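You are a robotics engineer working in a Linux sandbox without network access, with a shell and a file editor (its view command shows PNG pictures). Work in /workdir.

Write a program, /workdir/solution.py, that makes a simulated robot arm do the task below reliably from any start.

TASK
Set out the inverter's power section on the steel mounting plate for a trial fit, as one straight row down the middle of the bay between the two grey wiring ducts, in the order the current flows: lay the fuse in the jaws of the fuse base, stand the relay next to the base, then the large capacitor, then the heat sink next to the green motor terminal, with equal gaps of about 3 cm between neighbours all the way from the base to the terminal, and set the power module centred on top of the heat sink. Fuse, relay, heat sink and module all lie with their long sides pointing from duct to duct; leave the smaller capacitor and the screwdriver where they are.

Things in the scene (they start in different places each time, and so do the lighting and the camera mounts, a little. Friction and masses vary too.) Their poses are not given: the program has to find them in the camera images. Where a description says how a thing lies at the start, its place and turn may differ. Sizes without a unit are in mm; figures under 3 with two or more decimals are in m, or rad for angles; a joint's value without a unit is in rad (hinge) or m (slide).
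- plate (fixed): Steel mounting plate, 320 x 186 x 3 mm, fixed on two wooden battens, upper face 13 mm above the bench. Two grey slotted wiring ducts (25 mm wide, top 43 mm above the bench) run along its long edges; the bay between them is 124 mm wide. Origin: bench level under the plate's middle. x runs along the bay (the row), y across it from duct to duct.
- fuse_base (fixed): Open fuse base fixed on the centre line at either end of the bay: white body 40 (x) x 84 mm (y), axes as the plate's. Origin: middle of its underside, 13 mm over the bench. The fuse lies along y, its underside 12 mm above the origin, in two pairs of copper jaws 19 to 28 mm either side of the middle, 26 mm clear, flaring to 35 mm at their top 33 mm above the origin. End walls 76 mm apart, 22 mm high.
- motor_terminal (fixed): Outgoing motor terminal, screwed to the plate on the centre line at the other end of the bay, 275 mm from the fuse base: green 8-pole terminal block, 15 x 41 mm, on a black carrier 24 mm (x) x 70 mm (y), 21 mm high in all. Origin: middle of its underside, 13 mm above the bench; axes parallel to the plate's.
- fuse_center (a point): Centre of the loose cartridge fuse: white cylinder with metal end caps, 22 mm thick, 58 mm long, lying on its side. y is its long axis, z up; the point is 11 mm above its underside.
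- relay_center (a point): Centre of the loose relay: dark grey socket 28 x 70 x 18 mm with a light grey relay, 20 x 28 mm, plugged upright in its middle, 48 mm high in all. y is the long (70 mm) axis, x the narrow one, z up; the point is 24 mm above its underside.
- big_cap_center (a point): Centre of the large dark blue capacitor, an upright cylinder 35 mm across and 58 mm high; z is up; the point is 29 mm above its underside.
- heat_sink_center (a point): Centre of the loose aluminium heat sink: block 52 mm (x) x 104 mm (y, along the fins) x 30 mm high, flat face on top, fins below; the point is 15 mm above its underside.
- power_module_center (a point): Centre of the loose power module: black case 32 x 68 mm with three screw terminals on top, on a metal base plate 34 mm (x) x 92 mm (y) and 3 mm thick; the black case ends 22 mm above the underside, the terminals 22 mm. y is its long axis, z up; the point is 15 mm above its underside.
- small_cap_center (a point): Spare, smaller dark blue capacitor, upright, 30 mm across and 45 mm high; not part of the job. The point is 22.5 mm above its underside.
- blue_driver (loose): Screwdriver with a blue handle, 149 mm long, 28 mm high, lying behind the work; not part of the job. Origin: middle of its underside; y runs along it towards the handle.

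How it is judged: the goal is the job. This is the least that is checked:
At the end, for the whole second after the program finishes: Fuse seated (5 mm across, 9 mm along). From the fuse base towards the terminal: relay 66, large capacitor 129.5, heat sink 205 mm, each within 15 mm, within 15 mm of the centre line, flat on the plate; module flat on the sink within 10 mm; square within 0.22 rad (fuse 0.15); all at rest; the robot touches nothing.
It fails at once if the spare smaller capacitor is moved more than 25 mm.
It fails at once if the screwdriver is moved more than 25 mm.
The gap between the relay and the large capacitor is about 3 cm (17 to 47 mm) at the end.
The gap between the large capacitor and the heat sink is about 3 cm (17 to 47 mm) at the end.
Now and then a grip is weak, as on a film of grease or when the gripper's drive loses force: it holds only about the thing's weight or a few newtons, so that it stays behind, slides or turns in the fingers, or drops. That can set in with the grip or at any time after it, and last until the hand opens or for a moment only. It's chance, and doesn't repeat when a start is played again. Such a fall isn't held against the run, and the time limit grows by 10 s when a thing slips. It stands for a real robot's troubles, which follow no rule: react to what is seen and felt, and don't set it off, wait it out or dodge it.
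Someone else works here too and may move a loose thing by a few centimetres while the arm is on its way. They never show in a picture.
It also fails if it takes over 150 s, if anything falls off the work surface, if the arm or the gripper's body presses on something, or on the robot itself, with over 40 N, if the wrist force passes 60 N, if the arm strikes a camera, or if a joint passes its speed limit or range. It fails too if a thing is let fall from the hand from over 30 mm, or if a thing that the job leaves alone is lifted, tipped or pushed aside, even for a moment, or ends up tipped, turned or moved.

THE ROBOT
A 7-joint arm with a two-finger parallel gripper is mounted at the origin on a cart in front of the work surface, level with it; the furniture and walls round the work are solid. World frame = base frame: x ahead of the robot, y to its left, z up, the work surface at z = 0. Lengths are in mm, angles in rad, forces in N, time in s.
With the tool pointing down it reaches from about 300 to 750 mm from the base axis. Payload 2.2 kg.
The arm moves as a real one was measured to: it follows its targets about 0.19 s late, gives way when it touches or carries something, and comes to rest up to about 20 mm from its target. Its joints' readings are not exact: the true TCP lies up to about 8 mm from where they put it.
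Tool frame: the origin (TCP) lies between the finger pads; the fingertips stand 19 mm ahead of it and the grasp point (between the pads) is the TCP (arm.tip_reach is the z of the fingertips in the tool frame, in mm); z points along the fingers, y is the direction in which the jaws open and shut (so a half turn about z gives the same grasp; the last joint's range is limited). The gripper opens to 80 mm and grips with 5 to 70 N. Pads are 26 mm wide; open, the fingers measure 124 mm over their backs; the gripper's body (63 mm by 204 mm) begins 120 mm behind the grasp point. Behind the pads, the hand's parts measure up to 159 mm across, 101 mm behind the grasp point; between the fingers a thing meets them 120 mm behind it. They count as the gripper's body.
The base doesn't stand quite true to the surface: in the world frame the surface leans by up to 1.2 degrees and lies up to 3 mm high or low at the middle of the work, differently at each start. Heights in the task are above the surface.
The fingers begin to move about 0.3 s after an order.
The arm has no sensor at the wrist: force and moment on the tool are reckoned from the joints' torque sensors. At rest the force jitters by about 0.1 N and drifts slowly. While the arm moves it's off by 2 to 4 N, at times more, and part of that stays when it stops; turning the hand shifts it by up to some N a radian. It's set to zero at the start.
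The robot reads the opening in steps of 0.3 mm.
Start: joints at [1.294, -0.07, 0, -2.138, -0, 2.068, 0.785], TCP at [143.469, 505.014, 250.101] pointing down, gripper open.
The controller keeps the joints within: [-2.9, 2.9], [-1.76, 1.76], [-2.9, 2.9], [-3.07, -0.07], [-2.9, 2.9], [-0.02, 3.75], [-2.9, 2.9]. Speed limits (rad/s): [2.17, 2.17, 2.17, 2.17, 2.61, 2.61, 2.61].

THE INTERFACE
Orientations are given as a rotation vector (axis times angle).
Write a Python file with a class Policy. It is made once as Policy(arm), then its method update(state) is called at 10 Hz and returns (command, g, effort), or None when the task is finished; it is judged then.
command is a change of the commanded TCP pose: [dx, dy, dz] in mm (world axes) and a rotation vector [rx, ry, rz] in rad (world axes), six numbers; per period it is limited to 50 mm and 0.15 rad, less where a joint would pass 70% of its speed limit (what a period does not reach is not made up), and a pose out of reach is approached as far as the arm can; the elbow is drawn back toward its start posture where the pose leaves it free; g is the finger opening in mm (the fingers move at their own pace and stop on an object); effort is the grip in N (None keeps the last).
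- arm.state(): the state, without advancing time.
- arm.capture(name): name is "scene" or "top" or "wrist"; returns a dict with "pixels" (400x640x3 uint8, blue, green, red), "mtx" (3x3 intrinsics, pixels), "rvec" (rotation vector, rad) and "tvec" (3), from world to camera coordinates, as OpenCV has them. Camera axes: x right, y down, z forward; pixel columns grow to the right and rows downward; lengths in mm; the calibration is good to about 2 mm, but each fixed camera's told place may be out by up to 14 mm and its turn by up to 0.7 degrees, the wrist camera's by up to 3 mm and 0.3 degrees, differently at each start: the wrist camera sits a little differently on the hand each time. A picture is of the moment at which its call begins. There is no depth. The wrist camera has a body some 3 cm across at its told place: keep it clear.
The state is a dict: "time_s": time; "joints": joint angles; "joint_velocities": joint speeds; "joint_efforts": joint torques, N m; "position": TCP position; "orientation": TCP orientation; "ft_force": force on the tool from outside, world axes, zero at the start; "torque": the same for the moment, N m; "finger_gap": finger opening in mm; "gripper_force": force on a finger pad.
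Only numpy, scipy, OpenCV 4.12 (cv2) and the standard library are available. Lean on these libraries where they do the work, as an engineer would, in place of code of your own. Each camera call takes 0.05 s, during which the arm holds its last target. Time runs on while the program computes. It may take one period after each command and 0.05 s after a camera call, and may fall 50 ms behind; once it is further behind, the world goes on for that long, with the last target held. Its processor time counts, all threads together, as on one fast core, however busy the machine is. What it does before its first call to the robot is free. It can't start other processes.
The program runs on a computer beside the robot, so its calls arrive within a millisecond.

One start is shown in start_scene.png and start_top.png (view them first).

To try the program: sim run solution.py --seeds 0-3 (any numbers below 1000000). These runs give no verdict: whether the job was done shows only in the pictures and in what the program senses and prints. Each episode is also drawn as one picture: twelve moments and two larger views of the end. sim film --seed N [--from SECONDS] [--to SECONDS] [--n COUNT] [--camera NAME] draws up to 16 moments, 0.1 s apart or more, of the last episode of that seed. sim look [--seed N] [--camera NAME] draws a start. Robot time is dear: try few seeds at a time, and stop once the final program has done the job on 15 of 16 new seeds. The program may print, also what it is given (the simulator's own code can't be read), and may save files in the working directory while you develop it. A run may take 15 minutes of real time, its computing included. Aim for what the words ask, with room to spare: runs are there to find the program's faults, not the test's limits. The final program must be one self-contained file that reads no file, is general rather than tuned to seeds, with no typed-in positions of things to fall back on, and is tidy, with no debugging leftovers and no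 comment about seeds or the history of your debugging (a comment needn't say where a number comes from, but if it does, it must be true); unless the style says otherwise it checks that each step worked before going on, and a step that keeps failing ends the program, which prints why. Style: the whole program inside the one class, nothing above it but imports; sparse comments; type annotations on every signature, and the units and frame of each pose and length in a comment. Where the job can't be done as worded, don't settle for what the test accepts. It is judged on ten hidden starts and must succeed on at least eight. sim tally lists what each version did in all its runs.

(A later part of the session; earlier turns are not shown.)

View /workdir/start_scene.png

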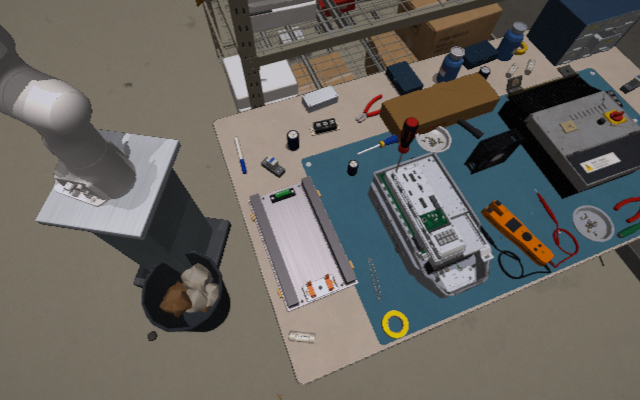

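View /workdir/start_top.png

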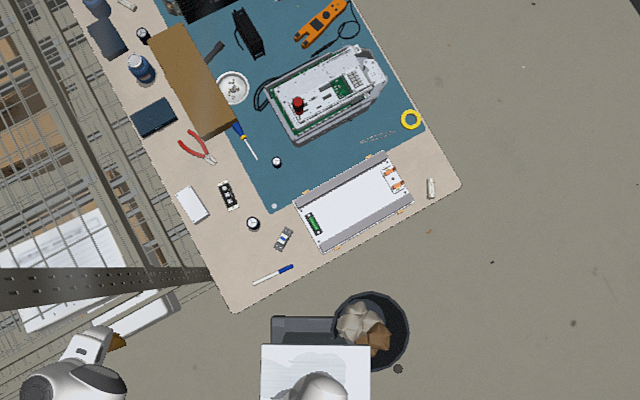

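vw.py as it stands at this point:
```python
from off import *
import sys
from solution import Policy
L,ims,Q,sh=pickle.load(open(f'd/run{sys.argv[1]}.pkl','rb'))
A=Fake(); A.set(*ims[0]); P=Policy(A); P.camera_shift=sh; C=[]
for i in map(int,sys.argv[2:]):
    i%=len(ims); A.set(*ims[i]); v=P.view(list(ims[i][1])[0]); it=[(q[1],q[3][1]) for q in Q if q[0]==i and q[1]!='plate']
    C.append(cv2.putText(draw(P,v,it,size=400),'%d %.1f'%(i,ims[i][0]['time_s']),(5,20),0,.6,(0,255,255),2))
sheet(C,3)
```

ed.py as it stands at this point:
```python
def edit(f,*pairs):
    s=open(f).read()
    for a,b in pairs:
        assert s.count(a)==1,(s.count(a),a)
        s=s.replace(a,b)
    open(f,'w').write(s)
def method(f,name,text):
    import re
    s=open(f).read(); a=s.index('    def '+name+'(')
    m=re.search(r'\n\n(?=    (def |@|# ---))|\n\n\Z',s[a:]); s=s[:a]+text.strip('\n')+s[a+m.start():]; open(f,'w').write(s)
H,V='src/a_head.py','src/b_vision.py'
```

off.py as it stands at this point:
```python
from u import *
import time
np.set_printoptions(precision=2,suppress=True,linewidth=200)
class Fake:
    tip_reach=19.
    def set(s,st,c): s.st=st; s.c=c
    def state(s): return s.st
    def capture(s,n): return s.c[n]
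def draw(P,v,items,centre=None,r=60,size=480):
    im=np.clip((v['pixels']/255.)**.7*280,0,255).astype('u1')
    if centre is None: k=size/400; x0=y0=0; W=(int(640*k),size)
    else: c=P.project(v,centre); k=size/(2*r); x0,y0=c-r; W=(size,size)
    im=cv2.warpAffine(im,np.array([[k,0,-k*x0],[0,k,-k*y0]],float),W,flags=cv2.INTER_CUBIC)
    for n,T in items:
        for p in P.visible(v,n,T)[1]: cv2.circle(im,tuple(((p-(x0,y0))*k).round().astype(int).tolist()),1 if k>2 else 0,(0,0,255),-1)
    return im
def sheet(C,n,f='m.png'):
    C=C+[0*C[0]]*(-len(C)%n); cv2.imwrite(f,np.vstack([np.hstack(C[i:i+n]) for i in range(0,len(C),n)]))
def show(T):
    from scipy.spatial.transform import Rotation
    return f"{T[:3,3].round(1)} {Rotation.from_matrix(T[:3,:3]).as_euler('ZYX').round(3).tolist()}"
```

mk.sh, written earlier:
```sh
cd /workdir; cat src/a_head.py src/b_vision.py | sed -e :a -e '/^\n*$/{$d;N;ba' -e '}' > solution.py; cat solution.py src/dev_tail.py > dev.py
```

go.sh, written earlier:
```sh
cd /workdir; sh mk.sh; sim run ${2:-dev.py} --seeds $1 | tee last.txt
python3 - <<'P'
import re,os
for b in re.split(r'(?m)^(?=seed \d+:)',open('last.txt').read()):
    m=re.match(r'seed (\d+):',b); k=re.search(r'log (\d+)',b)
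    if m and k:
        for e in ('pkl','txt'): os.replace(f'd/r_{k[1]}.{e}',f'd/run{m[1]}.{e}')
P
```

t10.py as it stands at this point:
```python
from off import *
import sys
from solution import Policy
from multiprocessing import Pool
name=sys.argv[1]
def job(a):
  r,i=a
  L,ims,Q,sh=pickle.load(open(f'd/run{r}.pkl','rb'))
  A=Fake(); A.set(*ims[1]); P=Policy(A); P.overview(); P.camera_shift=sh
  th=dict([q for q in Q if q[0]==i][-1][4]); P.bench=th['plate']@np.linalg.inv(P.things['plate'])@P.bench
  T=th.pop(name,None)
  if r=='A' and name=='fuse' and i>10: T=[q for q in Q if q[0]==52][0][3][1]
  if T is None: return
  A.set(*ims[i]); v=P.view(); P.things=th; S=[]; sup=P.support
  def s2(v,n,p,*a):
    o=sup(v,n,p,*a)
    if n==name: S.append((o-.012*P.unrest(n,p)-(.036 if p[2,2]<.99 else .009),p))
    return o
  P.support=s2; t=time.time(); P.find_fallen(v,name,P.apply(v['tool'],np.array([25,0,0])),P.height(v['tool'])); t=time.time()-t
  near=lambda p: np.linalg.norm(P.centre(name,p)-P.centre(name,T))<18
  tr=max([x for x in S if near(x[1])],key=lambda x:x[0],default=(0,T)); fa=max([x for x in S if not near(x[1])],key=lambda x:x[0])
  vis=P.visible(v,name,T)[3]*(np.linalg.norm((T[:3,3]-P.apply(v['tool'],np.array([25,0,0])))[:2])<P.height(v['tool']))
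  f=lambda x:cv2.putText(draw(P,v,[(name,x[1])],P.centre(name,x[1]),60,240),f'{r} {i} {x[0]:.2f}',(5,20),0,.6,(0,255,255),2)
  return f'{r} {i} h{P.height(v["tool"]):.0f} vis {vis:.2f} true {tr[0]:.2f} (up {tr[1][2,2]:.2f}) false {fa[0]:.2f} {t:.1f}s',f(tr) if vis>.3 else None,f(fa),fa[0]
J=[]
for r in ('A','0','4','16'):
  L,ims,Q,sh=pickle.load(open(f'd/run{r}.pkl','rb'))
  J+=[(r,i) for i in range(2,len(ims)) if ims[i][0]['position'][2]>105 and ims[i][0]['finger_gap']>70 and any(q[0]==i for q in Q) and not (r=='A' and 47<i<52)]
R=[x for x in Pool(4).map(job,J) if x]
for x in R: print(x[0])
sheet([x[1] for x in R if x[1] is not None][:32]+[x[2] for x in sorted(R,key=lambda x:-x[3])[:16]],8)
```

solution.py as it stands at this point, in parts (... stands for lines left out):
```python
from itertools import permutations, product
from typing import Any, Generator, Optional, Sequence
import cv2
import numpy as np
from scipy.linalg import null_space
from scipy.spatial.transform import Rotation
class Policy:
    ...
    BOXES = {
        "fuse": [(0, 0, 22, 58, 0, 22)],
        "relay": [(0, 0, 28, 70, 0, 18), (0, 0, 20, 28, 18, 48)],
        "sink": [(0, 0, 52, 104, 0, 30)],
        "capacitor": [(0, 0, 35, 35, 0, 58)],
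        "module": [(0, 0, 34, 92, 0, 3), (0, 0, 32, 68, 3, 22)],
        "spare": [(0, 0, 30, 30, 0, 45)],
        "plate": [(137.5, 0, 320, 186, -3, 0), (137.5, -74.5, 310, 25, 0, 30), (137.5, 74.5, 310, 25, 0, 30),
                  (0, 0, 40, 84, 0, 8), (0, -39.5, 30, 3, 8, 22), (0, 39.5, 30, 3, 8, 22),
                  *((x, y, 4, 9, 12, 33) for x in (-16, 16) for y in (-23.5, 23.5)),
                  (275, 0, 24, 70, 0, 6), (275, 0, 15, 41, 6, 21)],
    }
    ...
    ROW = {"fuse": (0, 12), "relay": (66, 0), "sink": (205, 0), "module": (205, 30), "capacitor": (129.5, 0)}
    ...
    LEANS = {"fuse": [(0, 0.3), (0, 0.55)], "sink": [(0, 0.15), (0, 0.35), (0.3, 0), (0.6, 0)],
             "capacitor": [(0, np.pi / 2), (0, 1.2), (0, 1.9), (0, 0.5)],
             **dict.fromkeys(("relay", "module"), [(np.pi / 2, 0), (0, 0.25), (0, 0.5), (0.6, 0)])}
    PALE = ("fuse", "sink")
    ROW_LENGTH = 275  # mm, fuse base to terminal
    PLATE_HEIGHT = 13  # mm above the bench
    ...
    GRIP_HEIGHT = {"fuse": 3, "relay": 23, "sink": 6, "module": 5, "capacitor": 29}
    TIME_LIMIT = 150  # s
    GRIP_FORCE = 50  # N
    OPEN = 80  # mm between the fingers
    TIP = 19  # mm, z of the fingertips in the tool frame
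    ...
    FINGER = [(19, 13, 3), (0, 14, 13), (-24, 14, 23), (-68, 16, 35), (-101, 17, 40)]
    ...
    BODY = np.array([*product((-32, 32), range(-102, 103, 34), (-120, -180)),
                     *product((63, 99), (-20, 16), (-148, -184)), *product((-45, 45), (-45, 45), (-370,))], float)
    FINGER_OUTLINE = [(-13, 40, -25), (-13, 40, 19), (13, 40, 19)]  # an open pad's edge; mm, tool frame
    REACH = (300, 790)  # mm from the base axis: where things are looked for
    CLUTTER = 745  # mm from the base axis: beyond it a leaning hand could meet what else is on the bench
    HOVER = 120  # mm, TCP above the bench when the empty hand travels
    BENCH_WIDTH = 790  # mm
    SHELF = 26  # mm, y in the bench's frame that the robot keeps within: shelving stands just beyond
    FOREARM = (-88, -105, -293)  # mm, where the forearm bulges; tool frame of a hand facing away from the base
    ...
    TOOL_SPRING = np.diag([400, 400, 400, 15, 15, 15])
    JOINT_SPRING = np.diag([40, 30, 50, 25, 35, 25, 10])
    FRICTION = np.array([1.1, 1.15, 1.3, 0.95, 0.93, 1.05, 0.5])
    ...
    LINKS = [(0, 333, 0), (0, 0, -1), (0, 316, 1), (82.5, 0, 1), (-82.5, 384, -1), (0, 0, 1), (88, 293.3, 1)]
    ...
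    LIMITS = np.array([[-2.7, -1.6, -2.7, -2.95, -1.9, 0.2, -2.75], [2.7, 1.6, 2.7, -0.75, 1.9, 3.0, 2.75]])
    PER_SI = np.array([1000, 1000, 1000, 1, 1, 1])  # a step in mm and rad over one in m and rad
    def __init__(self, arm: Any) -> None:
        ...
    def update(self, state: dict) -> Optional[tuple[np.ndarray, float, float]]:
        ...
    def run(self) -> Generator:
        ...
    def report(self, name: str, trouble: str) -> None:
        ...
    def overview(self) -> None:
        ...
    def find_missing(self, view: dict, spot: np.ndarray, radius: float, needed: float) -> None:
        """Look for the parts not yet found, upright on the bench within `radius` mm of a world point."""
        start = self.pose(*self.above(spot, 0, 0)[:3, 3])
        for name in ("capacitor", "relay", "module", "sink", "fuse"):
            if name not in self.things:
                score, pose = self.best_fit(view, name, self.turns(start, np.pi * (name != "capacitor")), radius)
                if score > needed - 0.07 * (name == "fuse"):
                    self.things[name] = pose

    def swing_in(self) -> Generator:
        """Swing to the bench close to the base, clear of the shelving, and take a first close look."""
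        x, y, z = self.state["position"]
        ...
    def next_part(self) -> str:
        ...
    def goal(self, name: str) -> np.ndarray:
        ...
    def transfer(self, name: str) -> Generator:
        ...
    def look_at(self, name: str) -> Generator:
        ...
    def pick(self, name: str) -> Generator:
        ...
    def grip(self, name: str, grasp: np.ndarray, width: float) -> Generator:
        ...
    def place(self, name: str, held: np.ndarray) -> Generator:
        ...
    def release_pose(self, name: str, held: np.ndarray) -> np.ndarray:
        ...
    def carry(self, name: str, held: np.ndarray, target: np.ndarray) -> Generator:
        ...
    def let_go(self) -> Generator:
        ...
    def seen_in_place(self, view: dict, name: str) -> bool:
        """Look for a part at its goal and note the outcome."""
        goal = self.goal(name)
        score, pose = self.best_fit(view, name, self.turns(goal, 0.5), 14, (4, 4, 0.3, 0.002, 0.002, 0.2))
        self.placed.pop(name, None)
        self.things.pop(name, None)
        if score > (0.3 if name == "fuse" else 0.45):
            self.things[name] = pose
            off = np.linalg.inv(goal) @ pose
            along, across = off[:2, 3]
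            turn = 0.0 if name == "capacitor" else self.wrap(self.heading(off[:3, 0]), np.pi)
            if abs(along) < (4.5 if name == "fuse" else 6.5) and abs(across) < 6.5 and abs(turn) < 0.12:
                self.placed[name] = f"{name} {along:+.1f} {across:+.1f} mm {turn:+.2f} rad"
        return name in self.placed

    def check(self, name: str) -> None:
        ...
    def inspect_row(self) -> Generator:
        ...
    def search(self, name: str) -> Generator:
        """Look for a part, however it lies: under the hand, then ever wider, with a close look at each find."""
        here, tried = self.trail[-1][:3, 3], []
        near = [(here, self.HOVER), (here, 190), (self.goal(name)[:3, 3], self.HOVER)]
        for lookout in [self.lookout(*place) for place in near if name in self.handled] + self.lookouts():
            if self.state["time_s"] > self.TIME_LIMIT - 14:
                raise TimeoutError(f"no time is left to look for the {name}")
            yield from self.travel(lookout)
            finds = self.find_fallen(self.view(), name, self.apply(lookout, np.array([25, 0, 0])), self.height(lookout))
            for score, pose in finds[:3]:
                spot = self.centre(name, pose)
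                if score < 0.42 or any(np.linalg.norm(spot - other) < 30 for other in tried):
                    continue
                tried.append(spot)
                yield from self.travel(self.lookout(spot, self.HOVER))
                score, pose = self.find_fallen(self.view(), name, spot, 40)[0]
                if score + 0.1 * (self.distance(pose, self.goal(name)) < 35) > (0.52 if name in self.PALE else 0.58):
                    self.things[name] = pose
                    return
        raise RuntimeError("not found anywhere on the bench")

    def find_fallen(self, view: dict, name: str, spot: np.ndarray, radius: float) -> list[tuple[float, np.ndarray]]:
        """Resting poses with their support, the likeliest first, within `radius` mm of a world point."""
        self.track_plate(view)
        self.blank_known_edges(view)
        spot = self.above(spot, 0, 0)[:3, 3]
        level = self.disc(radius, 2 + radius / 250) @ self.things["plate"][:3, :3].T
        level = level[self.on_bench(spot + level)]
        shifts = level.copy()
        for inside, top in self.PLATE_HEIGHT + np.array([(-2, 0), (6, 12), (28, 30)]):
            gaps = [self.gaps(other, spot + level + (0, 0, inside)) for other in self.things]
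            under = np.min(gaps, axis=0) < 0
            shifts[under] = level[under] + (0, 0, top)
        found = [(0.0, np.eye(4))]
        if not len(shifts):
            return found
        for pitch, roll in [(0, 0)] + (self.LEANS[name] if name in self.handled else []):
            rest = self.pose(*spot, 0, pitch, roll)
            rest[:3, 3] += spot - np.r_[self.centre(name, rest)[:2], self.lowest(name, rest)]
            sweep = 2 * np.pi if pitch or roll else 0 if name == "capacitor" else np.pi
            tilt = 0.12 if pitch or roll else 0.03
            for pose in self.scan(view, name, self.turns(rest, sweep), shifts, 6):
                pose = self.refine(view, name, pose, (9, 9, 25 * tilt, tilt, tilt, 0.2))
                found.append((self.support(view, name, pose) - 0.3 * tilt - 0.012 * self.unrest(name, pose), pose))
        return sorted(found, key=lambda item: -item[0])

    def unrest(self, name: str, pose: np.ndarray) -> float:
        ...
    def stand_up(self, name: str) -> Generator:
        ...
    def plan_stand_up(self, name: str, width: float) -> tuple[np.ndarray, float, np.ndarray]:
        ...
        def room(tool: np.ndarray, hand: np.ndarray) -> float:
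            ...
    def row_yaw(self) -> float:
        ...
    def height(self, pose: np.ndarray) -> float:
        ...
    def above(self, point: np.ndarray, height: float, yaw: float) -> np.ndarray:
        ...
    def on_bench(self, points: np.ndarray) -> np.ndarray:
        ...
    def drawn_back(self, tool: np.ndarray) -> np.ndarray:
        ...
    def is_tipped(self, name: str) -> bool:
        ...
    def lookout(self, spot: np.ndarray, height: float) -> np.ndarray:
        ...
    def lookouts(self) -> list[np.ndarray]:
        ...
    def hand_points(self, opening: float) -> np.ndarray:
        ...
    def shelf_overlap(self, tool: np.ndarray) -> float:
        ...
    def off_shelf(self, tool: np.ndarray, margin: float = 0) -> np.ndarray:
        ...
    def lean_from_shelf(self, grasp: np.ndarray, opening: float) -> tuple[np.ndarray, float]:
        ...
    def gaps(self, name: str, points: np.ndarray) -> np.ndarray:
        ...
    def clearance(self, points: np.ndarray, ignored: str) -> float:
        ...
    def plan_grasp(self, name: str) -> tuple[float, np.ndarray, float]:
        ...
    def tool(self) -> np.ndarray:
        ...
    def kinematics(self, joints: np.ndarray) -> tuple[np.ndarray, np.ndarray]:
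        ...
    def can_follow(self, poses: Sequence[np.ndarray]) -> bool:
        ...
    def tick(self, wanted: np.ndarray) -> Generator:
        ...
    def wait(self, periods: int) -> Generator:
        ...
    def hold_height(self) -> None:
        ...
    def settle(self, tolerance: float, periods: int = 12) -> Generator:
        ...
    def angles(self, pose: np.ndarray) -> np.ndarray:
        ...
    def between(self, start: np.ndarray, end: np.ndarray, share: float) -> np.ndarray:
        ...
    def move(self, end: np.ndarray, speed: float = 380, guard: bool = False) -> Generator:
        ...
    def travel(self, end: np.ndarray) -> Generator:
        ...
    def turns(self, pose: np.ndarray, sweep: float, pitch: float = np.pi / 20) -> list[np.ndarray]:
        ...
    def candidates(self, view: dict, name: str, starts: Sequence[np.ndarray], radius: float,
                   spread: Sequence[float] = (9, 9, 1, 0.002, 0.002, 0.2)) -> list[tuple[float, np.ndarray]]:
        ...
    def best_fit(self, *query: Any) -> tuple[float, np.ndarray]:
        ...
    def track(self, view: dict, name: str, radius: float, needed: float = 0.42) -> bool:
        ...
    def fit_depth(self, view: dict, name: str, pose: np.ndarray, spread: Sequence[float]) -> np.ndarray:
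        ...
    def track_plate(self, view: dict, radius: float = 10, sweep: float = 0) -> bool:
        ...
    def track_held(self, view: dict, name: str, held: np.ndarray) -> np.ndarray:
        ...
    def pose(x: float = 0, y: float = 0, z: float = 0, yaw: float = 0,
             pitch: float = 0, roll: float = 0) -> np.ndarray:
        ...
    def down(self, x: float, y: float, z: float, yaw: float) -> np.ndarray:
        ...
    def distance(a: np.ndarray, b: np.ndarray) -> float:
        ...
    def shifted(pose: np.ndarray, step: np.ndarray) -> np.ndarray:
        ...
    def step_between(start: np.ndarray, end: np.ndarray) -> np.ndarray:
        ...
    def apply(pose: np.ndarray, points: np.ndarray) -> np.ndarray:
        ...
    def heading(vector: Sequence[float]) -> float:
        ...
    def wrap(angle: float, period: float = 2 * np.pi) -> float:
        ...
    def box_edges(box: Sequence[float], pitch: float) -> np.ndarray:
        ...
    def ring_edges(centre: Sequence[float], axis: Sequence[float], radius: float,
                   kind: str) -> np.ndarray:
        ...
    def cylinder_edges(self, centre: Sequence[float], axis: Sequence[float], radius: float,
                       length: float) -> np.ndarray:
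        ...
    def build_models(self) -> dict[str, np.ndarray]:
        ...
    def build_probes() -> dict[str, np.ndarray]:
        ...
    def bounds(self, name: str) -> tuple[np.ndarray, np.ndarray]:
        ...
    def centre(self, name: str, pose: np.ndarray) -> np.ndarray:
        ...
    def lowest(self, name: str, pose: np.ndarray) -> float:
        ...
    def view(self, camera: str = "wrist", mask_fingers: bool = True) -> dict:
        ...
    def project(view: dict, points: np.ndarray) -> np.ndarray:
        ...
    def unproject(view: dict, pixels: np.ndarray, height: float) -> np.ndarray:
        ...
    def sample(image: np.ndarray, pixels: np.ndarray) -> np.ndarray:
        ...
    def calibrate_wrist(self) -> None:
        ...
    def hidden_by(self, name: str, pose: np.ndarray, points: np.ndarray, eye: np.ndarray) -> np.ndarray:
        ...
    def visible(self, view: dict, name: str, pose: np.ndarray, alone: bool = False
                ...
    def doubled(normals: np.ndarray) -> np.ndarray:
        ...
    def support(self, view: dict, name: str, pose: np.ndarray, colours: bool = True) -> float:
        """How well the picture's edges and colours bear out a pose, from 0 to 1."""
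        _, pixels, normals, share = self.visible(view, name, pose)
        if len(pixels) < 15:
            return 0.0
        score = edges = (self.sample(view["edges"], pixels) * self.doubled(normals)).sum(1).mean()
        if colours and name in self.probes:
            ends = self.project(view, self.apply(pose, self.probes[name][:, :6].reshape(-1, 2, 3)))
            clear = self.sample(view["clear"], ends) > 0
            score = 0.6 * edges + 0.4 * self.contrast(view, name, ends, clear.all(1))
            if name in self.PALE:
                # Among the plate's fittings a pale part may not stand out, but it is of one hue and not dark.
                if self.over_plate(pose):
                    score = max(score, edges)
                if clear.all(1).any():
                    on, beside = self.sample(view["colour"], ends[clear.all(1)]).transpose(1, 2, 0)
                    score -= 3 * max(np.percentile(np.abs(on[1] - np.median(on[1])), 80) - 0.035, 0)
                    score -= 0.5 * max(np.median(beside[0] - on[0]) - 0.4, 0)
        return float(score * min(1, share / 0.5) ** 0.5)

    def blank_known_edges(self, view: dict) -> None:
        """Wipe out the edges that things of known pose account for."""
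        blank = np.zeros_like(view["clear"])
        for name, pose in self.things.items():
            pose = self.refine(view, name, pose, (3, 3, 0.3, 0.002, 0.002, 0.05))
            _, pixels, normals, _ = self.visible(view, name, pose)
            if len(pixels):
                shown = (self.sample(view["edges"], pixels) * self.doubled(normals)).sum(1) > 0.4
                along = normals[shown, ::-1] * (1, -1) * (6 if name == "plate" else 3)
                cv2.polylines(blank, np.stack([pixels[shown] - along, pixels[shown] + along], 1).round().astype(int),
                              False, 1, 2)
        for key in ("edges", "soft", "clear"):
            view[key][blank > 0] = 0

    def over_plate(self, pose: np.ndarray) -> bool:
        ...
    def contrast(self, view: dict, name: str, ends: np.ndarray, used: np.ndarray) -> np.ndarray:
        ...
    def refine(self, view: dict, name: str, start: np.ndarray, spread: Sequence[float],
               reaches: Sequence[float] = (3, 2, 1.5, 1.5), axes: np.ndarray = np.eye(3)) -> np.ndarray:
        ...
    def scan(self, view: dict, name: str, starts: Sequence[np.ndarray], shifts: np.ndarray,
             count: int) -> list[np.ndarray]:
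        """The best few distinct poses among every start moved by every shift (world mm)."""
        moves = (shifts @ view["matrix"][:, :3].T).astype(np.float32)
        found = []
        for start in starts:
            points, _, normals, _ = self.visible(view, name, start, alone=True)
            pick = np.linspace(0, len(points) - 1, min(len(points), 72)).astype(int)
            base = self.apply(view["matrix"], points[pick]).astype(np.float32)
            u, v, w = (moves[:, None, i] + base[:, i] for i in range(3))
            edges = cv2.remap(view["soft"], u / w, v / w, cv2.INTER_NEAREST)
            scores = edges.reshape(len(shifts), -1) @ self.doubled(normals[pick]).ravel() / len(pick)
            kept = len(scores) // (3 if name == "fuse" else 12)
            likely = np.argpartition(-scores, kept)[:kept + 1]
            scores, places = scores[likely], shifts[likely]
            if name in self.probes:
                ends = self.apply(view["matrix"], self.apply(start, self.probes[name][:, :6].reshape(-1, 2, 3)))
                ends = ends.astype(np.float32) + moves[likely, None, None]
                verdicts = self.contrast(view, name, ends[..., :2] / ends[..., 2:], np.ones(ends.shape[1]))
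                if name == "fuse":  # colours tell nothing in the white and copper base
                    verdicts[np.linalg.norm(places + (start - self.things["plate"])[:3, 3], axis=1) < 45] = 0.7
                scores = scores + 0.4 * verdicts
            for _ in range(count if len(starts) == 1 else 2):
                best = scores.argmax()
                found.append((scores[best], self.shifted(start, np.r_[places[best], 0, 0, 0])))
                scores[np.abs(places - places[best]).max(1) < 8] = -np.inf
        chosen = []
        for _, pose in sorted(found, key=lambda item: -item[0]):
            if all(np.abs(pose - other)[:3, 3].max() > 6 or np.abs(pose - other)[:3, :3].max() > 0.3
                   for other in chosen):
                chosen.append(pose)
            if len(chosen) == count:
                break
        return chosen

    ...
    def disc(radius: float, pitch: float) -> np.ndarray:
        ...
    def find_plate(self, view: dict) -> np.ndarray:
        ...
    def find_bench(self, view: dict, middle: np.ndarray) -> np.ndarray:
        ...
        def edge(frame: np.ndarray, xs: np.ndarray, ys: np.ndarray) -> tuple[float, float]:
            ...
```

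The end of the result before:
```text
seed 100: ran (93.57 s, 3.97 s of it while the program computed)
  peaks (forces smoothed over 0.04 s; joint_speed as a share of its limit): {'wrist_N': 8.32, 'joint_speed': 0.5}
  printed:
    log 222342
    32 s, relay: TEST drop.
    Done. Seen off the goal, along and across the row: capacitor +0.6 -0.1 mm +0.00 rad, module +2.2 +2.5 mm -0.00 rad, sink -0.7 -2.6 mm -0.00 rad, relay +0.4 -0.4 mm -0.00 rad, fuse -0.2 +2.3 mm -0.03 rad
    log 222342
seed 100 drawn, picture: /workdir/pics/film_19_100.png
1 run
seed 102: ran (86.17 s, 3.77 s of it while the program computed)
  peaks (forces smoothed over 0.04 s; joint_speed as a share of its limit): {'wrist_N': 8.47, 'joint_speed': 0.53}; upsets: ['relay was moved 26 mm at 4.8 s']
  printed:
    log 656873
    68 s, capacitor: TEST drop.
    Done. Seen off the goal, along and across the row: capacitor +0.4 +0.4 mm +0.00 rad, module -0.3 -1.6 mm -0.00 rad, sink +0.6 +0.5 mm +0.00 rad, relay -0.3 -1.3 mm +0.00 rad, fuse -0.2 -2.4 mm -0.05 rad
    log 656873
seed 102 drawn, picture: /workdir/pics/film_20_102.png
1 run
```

```bash
cd /workdir && export OMP_NUM_THREADS=1 && cat > src/hook4.py <<'E'

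_Dev=Policy
class Policy(_Dev):
    done=()
    def place(s,name,held):
        if name in MESS and name not in s.done:
            s.done+=(name,); ax=s.things['plate'][:3,0]
            if MESS[name] is None: A=s.trail[-1].copy(); fl=s.lowest(name,A@held); A=s.pose(*(s.bench[:3,1]*50))@A
            else: A=s.pose(*(ax*(MESS[name]-s.ROW[name][0])))@s.release_pose(name,held); fl=s.things['plate'][2,3]
            A=s.shifted(A,np.r_[0,0,0,0.85*A[:2,3]/np.linalg.norm(A[:2,3]),0]); A[2,3]+=fl+10-s.lowest(name,A@held)
            assert s.can_follow([s.pose(z=60)@A,A])
            yield from s.carry(name,held,A); yield from s.move(A,80,guard=True); yield from s.wait(3)
            s.holding=s.closed=False; s.opening=s.state["finger_gap"]+14; yield from s.wait(7)
            yield from s.move(A@s.pose(z=-70),150); yield from s.move(s.pose(z=50)@s.trail[-1],150)
            raise RuntimeError('TEST topple')
        yield from super().place(name,held)
E
(cat dev.py; echo "MESS={'capacitor':None}"; cat src/hook4.py) > dev2.py; sh go.sh 101 dev2.py; (cat dev.py; echo "MESS={'relay':140}"; cat src/hook4.py) > dev2.py; sh go.sh 16 dev2.py
```

```text
seed 101: ran (139.53 s, 27.73 s of it while the program computed)
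  peaks (forces smoothed over 0.04 s; joint_speed as a share of its limit): {'wrist_N': 8.49, 'joint_speed': 0.52}
  printed:
    log 35328
    73 s, capacitor: TEST topple.
    92 s, capacitor: not found anywhere on the bench.
    111 s, capacitor: not found anywhere on the bench.
    133 s, capacitor: not found anywhere on the bench.
    Stopped: no time is left to look for the capacitor.
    log 35328
seed 101 drawn, picture: /workdir/pics/film_21_101.png
1 run
seed 16: ran (106.05 s, 4.05 s of it while the program computed)
  peaks (forces smoothed over 0.04 s; joint_speed as a share of its limit): {'wrist_N': 8.24, 'joint_speed': 0.45}; upsets: ['relay was moved 20 mm at 5.8 s']
  printed:
    log 186747
    35 s, relay: TEST topple.
    45 s, relay: the grip went weak, so it was put back.
    63 s, sink: the grip went weak, so it was put back.
    Done. Seen off the goal, along and across the row: capacitor -0.0 -0.7 mm +0.00 rad, module -1.6 -2.5 mm +0.01 rad, sink -2.0 -1.7 mm -0.00 rad, relay -0.6 -1.4 mm -0.01 rad, fuse -2.5 -3.3 mm +0.08 rad
    log 186747
seed 16 drawn, picture: /workdir/pics/film_22_16.png
1 run
```

```bash
cd /workdir && export OMP_NUM_THREADS=1 && awk '$1>68 && $1<95' d/run101.txt | cut -c1-150; awk '$1>33 && $1<50' d/run16.txt | cut -c1-150; python3 vw.py 101 29 30 31 32 33 34
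```

View /workdir/m.png

```text
72.8 v28 LETGO [2.26, 2.37, -16.09, -0.0, -0.0, 0.0] [0.1 0.6 1.4]
76.1 v29 plate True 0.72 [651.3, -158.9, 19.6] [2.122, 0.022, -0.022]
77.8 v30 plate True 0.65 [651.8, -159.2, 19.2] [2.122, 0.022, -0.022]
79.2 v31 plate True 0.79 [652.2, -160.2, 20.8] [2.122, 0.023, -0.022]
82.2 v32 plate True 0.63 [649.7, -162.9, 18.3] [2.122, 0.023, -0.022]
84.4 v33 plate True 0.71 [650.9, -161.3, 19.2] [2.123, 0.024, -0.022]
86.2 v34 plate True 0.76 [652.3, -160.4, 20.6] [2.121, 0.025, -0.023]
89.8 v35 plate True 0.63 [647.9, -166.8, 16.7] [2.122, 0.026, -0.022]
92.2 v36 plate True 0.65 [650.1, -165.3, 18.1] [2.12, 0.025, -0.022]
92.2 v36 LETGO [-0.84, -0.55, 1.37, -0.0, 0.0, 0.01] [0.1 2.4 0.2]
34.5 v10 LETGO [4.24, 0.55, -15.1, -0.0, -0.0, 0.0] [-1.6  1.4 -0.1]
37.9 v11 plate True 0.69 [601.8, -169.7, 21.9] [2.056, 0.017, 0.0]
40.1 v12 plate True 0.66 [602.7, -169.1, 22.6] [2.055, 0.017, 0.001]
41.3 v13 fit relay 12 0.81 [542.4, -19.5, 18.1] [-1.083, -0.016, -0.019] d [-0.4, -0.2, -1.2] h 11.2
42.4 v14 fit relay 12 0.74 [542.4, -19.0, 18.9] [-1.082, -0.014, -0.02] d [-1.1, -0.1, -3.0] h 12.0
42.9 v14 GRIP relay open 42 room 20.4
44.9 v14 gripped 18.9 49.975614845752716 [-1.05, -0.56, 0.04, -0.0, 0.0, -0.0] [-1.7 -0.5 -1.2]
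45.1 v14 LETGO [0.12, -0.34, 0.81, -0.0, 0.0, -0.0] [-2.4 -0.3 -1.2]
47.4 v15 fit relay 12 0.80 [544.5, -19.2, 17.2] [-1.088, -0.015, -0.018] d [1.3, -0.6, -0.6] h 10.3
48.9 v16 fit relay 12 0.74 [544.1, -18.8, 16.7] [-1.086, -0.016, -0.019] d [-0.4, 0.5, -0.1] h 9.9
49.2 v16 GRIP relay open 42 room 19.3
```

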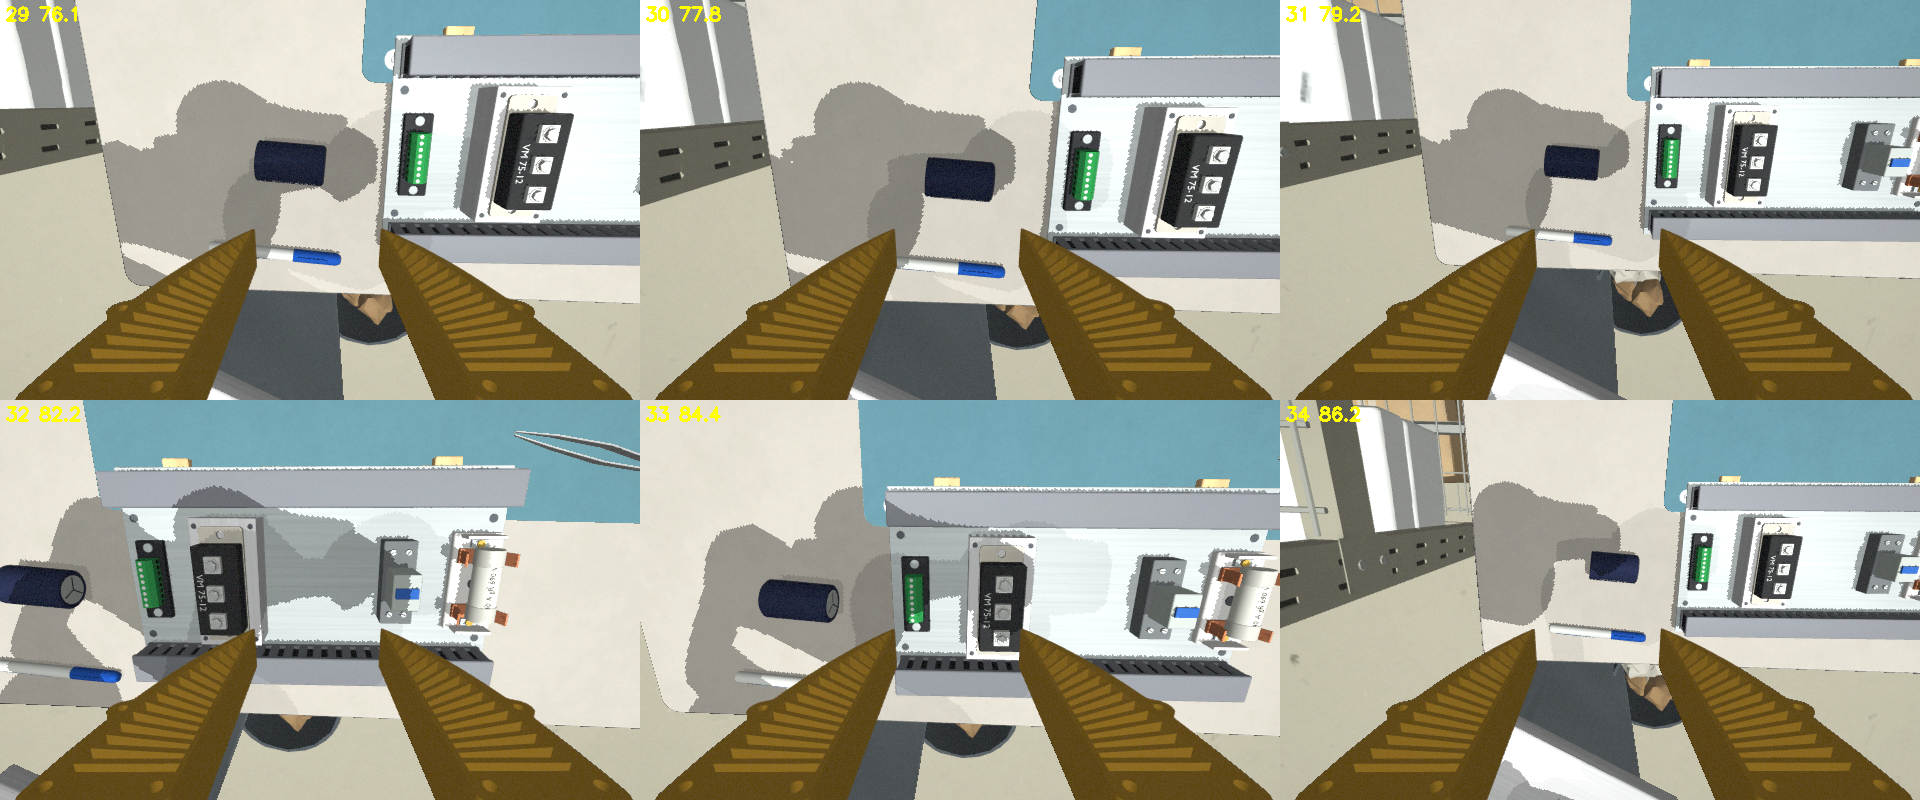

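```bash
cd /workdir && export OMP_NUM_THREADS=1 && cp d/run101.pkl d/runB.pkl && python3 - <<'E'
from ed import *
edit(V,("""        if colours and name in self.probes:
""","""        if colours and self.shows_colours(view, name, pose):
"""),
("""            if name in self.probes:
                ends = self.apply(view""","""            if name in self.probes and start[2, 2] > 0.5:
                ends = self.apply(view"""),
("""    def blank_known_edges(""",'''    def shows_colours(self, view: dict, name: str, pose: np.ndarray) -> bool:
        """Whether a thing's colour probes can be seen: a dark part's are all on its top."""
        sight = view["eye"] - pose[:3, 3]
        return name in self.PALE or name in self.probes and sight @ pose[:3, 2] > 0.33 * np.linalg.norm(sight)

    def blank_known_edges('''))
edit(H,("""                    self.things[name] = pose
                    return
""","""                    self.things[name] = pose
                    if name == "capacitor" and self.is_tipped(name):
                        yield from self.find_top_end(name)
                    return
"""),
("""    def find_fallen(""",'''    def find_top_end(self, name: str) -> Generator:
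        """From above, a cylinder on its side looks the same both ways round, so look at one end."""
        ends = [self.things[name], self.things[name] @ self.pose(z=self.BOXES[name][-1][5], roll=np.pi)]
        ends.sort(key=lambda end: end[:3, 2] @ self.bench[:3, :3] @ (-1, 1, -3))
        yield from self.travel(self.lookout(self.apply(ends[0], np.array([0, 0, 150])), self.HOVER))
        self.things[name] = ends[0]
        if not self.track(self.view(), name, 15, 0.66):
            self.things[name] = ends[1]

    def find_fallen('''))
E
sh mk.sh; cat > t14.py <<'E'
from off import *
import sys
from solution import Policy
r,n=sys.argv[1:3]
L,ims,Q,sh=pickle.load(open(f'd/run{r}.pkl','rb'))
A=Fake(); A.set(*ims[1]); P=Policy(A); P.camera_shift=sh; P.overview(); P.handled={n}; C=[]
for i in map(int,sys.argv[3:]):
  A.set(*ims[i]); v=P.view(); P.things=dict([q for q in Q if q[0]==i][0][4]); P.things.pop(n,0)
  f=P.find_fallen(v,n,P.apply(v['tool'],np.array([25,0,0])),190); T=f[0][1]
  print(i,[round(x[0],2) for x in f[:5]],show(T),'flip %.2f'%P.support(v,n,T@P.pose(z=58,roll=np.pi)),'%.2f'%P.support(v,n,T)); C.append(draw(P,v,[(n,T)],P.centre(n,T),70,300))
sheet(C,6)
E
python3 t14.py B capacitor 29 30 31 33 34; sed -i 's/P.camera_shift=sh$/P.camera_shift=sh; P.handled={name}/' t10.py;  for n in relay module capacitor; do echo $n; python3 t10.py $n | awk '{ if ($5>0.3) t=t" "$7"("$9; f=f" "$11} END{print "T",t; print "F",f}'; cp m.png m_$n.png; done
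```

```text
29 [np.float64(0.82), np.float64(0.8), np.float64(0.6), np.float64(0.6), np.float64(0.59)] [433.3 187.   15. ] [0.473, 0.005, 1.523] flip 0.83 0.86
30 [np.float64(0.86), np.float64(0.84), np.float64(0.8), np.float64(0.62), np.float64(0.59)] [433.3 188.6  16.7] [0.459, 0.019, 1.596] flip 0.90 0.90
31 [np.float64(0.8), np.float64(0.79), np.float64(0.79), np.float64(0.78), np.float64(0.56)] [434.3 186.1  16.8] [0.468, 0.007, 1.534] flip 0.81 0.83
33 [np.float64(0.75), np.float64(0.66), np.float64(0.62), np.float64(0.48), np.float64(0.47)] [457.7 133.5  12.3] [-2.687, -0.084, 1.547] flip 0.55 0.79
34 [np.float64(0.82), np.float64(0.81), np.float64(0.72), np.float64(0.6), np.float64(0.58)] [460.7 135.4  17.5] [-2.679, 0.025, 1.577] flip 0.83 0.86
relay
T  0.80(1.00) 0.83(1.00) 0.84(1.00) 0.73(1.00) 0.79(1.00) 0.73(1.00) 0.65(1.00) 0.82(1.00) 0.65(1.00) 0.76(1.00) 0.77(1.00) 0.74(1.00) 0.75(1.00) 0.46(1.00) 0.69(1.00) 0.79(1.00) 0.79(1.00) 0.77(1.00)
F  0.34 0.39 0.49 0.52 0.41 0.45 0.22 0.32 0.45 0.42 0.38 0.46 0.40 0.54 0.44 0.32 0.36 0.40 0.39 0.49 0.40 0.47 0.31 0.34 0.38 0.34 0.35 0.27 0.45 0.38 0.34 0.55 0.33 0.78 0.34 0.49 0.51 0.25 0.33 0.43 0.33 0.36 0.50
module
T  0.85(1.00) 0.83(1.00) 0.85(1.00) 0.81(1.00) 0.81(1.00) 0.84(1.00) 0.82(1.00) 0.83(1.00) 0.84(1.00) 0.84(1.00) 0.76(1.00) 0.68(1.00) 0.80(1.00)
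F  0.42 0.39 0.36 0.48 0.42 0.38 0.35 0.54 0.23 0.35 0.43 0.65 0.62 0.48 0.44 0.58 0.45 0.35 0.28 0.30 0.52 0.38 0.61 0.60 0.38 0.45 0.49 0.49 0.31 0.46 0.54 0.32 0.62 0.54 0.37 0.28 0.40 0.49 0.37 0.30 0.34 0.32 0.39 0.50 0.31 0.65
capacitor
T  0.88(1.00) 0.95(1.00) 0.94(1.00) 0.93(1.00) 0.92(1.00) 0.94(1.00) 0.93(1.00) 0.94(1.00) 0.94(1.00) 0.93(1.00) 0.93(1.00) 0.94(1.00) 0.66(-0.42) 0.93(1.00) 0.93(1.00) 0.92(1.00) 0.93(1.00) 0.93(1.00) 0.87(1.00) 0.93(1.00)
F  0.58 0.57 0.39 0.46 0.39 0.60 0.45 0.37 0.42 0.29 0.49 0.56 0.40 0.44 0.59 0.55 0.36 0.42 0.61 0.38 0.68 0.50 0.40 0.60 0.37 0.51 0.51 0.69 0.39 0.42 0.42 0.42 0.38 0.58 0.62 0.40 0.42 0.50 0.36 0.38 0.41 0.44 0.50 0.51 0.52 0.53
```

```bash
cd /workdir && export OMP_NUM_THREADS=1 && python3 - <<'E'
from ed import *
edit(H,("""                if score + 0.1 * (self.distance(pose, self.goal(name)) < 35) > (0.52 if name in self.PALE else 0.58):
""","""                in_base = name == "fuse" and self.distance(pose, self.goal(name)) < 35
                if score > self.CONVINCING[name] - 0.1 * in_base:
"""),
("if score < 0.42 or any(","if score < self.CONVINCING[name] - 0.12 or any("),
("""    PALE = (""","""    # The support at which a find is believed to be the fallen part.
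    CONVINCING = {"fuse": 0.52, "relay": 0.56, "sink": 0.52, "module": 0.65, "capacitor": 0.68}
    PALE = ("""))
E
sh mk.sh; sed -i 's/0.85\*A/(0.85 if name=="capacitor" else 1.1)*A/' src/hook4.py; (cat dev.py; echo "MESS={'capacitor':None}"; cat src/hook4.py) > dev2.py; sh go.sh 101 dev2.py; (cat dev.py; echo "MESS={'relay':170}"; cat src/hook4.py) > dev2.py; sh go.sh 16 dev2.py
```

```text
seed 101: ran (86.45 s, 2.75 s of it while the program computed)
  peaks (forces smoothed over 0.04 s; joint_speed as a share of its limit): {'wrist_N': 8.37, 'joint_speed': 0.52}
  printed:
    log 35328
    69 s, capacitor: the grip went weak, so it was put back.
    Done. Seen off the goal, along and across the row: capacitor -1.4 -1.6 mm +0.00 rad, module +0.1 +0.2 mm -0.00 rad, sink -1.7 -2.4 mm -0.00 rad, relay -1.4 -3.4 mm -0.00 rad, fuse -0.9 -1.2 mm +0.00 rad
    log 35328
seed 101 drawn, picture: /workdir/pics/film_23_101.png
1 run
seed 16: ran (101.92 s, 3.88 s of it while the program computed)
  peaks (forces smoothed over 0.04 s; joint_speed as a share of its limit): {'wrist_N': 7.36, 'joint_speed': 0.45}; upsets: ['relay was moved 20 mm at 5.6 s']
  printed:
    log 186747
    35 s, relay: TEST topple.
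    85 s, capacitor: the grip went weak, so it was put back.
    Done. Seen off the goal, along and across the row: capacitor -1.0 -1.3 mm +0.00 rad, module -1.0 -0.9 mm -0.01 rad, sink -2.0 -2.8 mm -0.00 rad, relay -0.6 +0.1 mm -0.00 rad, fuse -0.8 -1.1 mm -0.01 rad
    log 186747
seed 16 drawn, picture: /workdir/pics/film_24_16.png
1 run
```

```bash
cd /workdir && export OMP_NUM_THREADS=1 && (cat dev.py; echo "MESS={'capacitor':None}"; cat src/hook4.py) > dev2.py; sh go.sh 101 dev2.py; awk '$1>72' d/run101.txt | cut -c1-150|head -40; sim film --seed 16 --from 29 --to 38 --n 12 --camera wrist
```

```text
seed 101: ran (128.87 s, 4.33 s of it while the program computed)
  peaks (forces smoothed over 0.04 s; joint_speed as a share of its limit): {'wrist_N': 8.09, 'joint_speed': 0.54}
  printed:
    11 s, fuse: the grip went weak, so it was put back.
    log 35328
    48 s, sink: the grip went weak, so it was put back.
    87 s, capacitor: TEST topple.
    Done. Seen off the goal, along and across the row: capacitor -0.2 -1.9 mm +0.00 rad, module -2.3 -2.5 mm -0.00 rad, sink -1.9 -2.7 mm -0.00 rad, relay -1.3 -0.7 mm -0.00 rad, fuse -1.2 -1.9 mm -0.01 rad
    log 35328
seed 101 drawn, picture: /workdir/pics/film_25_101.png
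1 run
72.4 v28 held module 0.80 [-0.7, -0.5, 23.6] [-1.58, 0.024, 3.12] was [-0.6, -0.3, 23.9] [-1.577, 0.019, 3.12]
72.4 v28 plate True 0.67 [650.7, -161.6, 18.6] [2.122, 0.021, -0.021]
73.7 v29 held module 0.79 [-0.6, -0.6, 23.7] [-1.577, 0.029, 3.117] was [-0.7, -0.5, 23.6] [-1.58, 0.024, 3.12]
73.7 v29 LETGO [1.93, -0.62, 0.0, -0.0, -0.0, 0.0] [0.8 1.9 2.8]
75.6 v30 plate True 0.70 [650.9, -162.0, 18.9] [2.122, 0.021, -0.021]
75.6 v30 fit module 14 0.86 [548.7, 12.8, 44.4] [2.115, 0.021, -0.022] d [2.7, -0.4, 0.1] h 42.6
77.0 v31 fit capacitor 12 0.93 [455.7, 139.1, -4.8] [-0.032, -0.03, -0.002] d [0.4, 2.0, 1.0] h -3.0
78.3 v32 fit capacitor 12 0.93 [454.8, 139.2, -6.1] [-0.123, -0.034, -0.001] d [0.5, 0.6, 3.2] h -4.3
78.6 v32 GRIP capacitor open 57 room 28.0
80.8 v32 gripped 30.996 49.966100603342056 [-0.73, -0.76, -0.2, -0.0, 0.0, 0.0] [-1.6  1.2 -0.6]
86.8 v32 LETGO [2.15, 2.38, -16.21, -0.0, -0.0, 0.0] [1.4 1.1 2.4]
90.1 v33 plate True 0.73 [651.4, -158.8, 19.5] [2.122, 0.021, -0.021]
91.9 v34 plate True 0.65 [651.6, -159.4, 18.5] [2.122, 0.022, -0.021]
93.4 v35 fit capacitor 12 0.69 [430.3, 189.3, 12.7] [0.519, 0.083, 1.558] d [-1.4, -1.2, -2.0] h 16.3
94.7 v36 fit capacitor 12 0.90 [431.1, 190.0, 11.4] [0.524, 0.07, 1.523] d [2.6, -0.6, 3.4] h 15.0
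99.8 v37 fit capacitor 12 0.59 [429.8, 186.9, 11.6] [0.515, 0.042, 1.527] d [-1.3, -2.8, 0.8] h 15.2
100.2 v37 GRIP capacitor open 53 room 27.8
102.3 v37 gripped 30.744 49.97028763156848 [0.16, 0.99, 2.47, 0.01, 0.0, 0.0] [-3.5  0.6  1.4]
109.9 v37 LETGO [0.92, -0.01, 2.78, -0.01, -0.0, -0.01] [-2.5 -0.4 -2.4]
115.0 v38 fit capacitor 12 0.91 [605.9, -287.1, 3.6] [0.201, -0.002, -0.001] d [3.1, 0.5, -1.4] h -1.4
116.2 v39 fit capacitor 12 0.92 [606.1, -287.8, 1.1] [-0.094, -0.006, -0.002] d [-0.1, 0.5, 0.8] h -3.9
116.6 v39 GRIP capacitor open 57 room 54.0
118.6 v39 gripped 30.744 49.95549827814102 [0.08, 0.19, 0.7, 0.0, 0.0, 0.0] [-3.7  1.2  0.9]
121.4 v40 held capacitor 0.75 [-0.4, 0.6, 48.6] [2.086, 0.017, -3.136] was [-0.4, 0.2, 48.7] [2.086, 0.01, 3.141]
121.4 v40 plate True 0.63 [650.0, -163.6, 18.0] [2.121, 0.022, -0.022]
123.0 v41 held capacitor 0.74 [-0.3, 0.6, 48.6] [2.086, 0.018, -3.135] was [-0.4, 0.6, 48.6] [2.086, 0.017, -3.136]
123.0 v41 plate True 0.61 [649.6, -162.6, 18.2] [2.122, 0.024, -0.021]
124.2 v42 held capacitor 0.63 [-0.3, 0.6, 48.5] [2.086, 0.019, -3.135] was [-0.3, 0.6, 48.6] [2.086, 0.018, -3.135]
124.2 v42 LETGO [-0.57, 0.07, 0.0, -0.0, 0.0, -0.0] [0.7 2.2 0.1]
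126.2 v43 plate True 0.64 [649.7, -163.5, 18.2] [2.122, 0.024, -0.021]
126.2 v43 fit capacitor 14 0.93 [584.0, -51.7, 15.0] [2.232, 0.024, -0.021] d [2.0, 1.5, -0.1] h 12.9
127.4 v44 plate True 0.63 [649.3, -165.0, 18.0] [2.12, 0.024, -0.021]
127.4 v44 fit capacitor 14 0.93 [583.5, -53.7, 14.9] [2.019, 0.024, -0.021] d [1.7, 0.9, 0.0] h 13.0
127.4 v44 fit module 14 0.84 [548.1, 9.7, 42.9] [2.114, 0.024, -0.021] d [3.3, -0.7, 0.2] h 42.6
127.4 v44 fit sink 14 0.81 [545.7, 9.6, 12.9] [2.119, 0.025, -0.021] d [3.4, -0.2, -0.1] h 12.8
127.4 v44 fit relay 14 0.76 [616.2, -109.5, 16.4] [2.117, 0.024, -0.021] d [1.3, -0.7, 0.0] h 13.0
127.4 v44 fit fuse 14 0.39 [651.2, -164.9, 30.0] [2.114, 0.024, -0.021] d [2.2, 0.0, 0.0] h 24.9
picture: /workdir/pics/part_5_16.png
```

View /workdir/pics/film_25_101.png

View /workdir/pics/part_5_16.png

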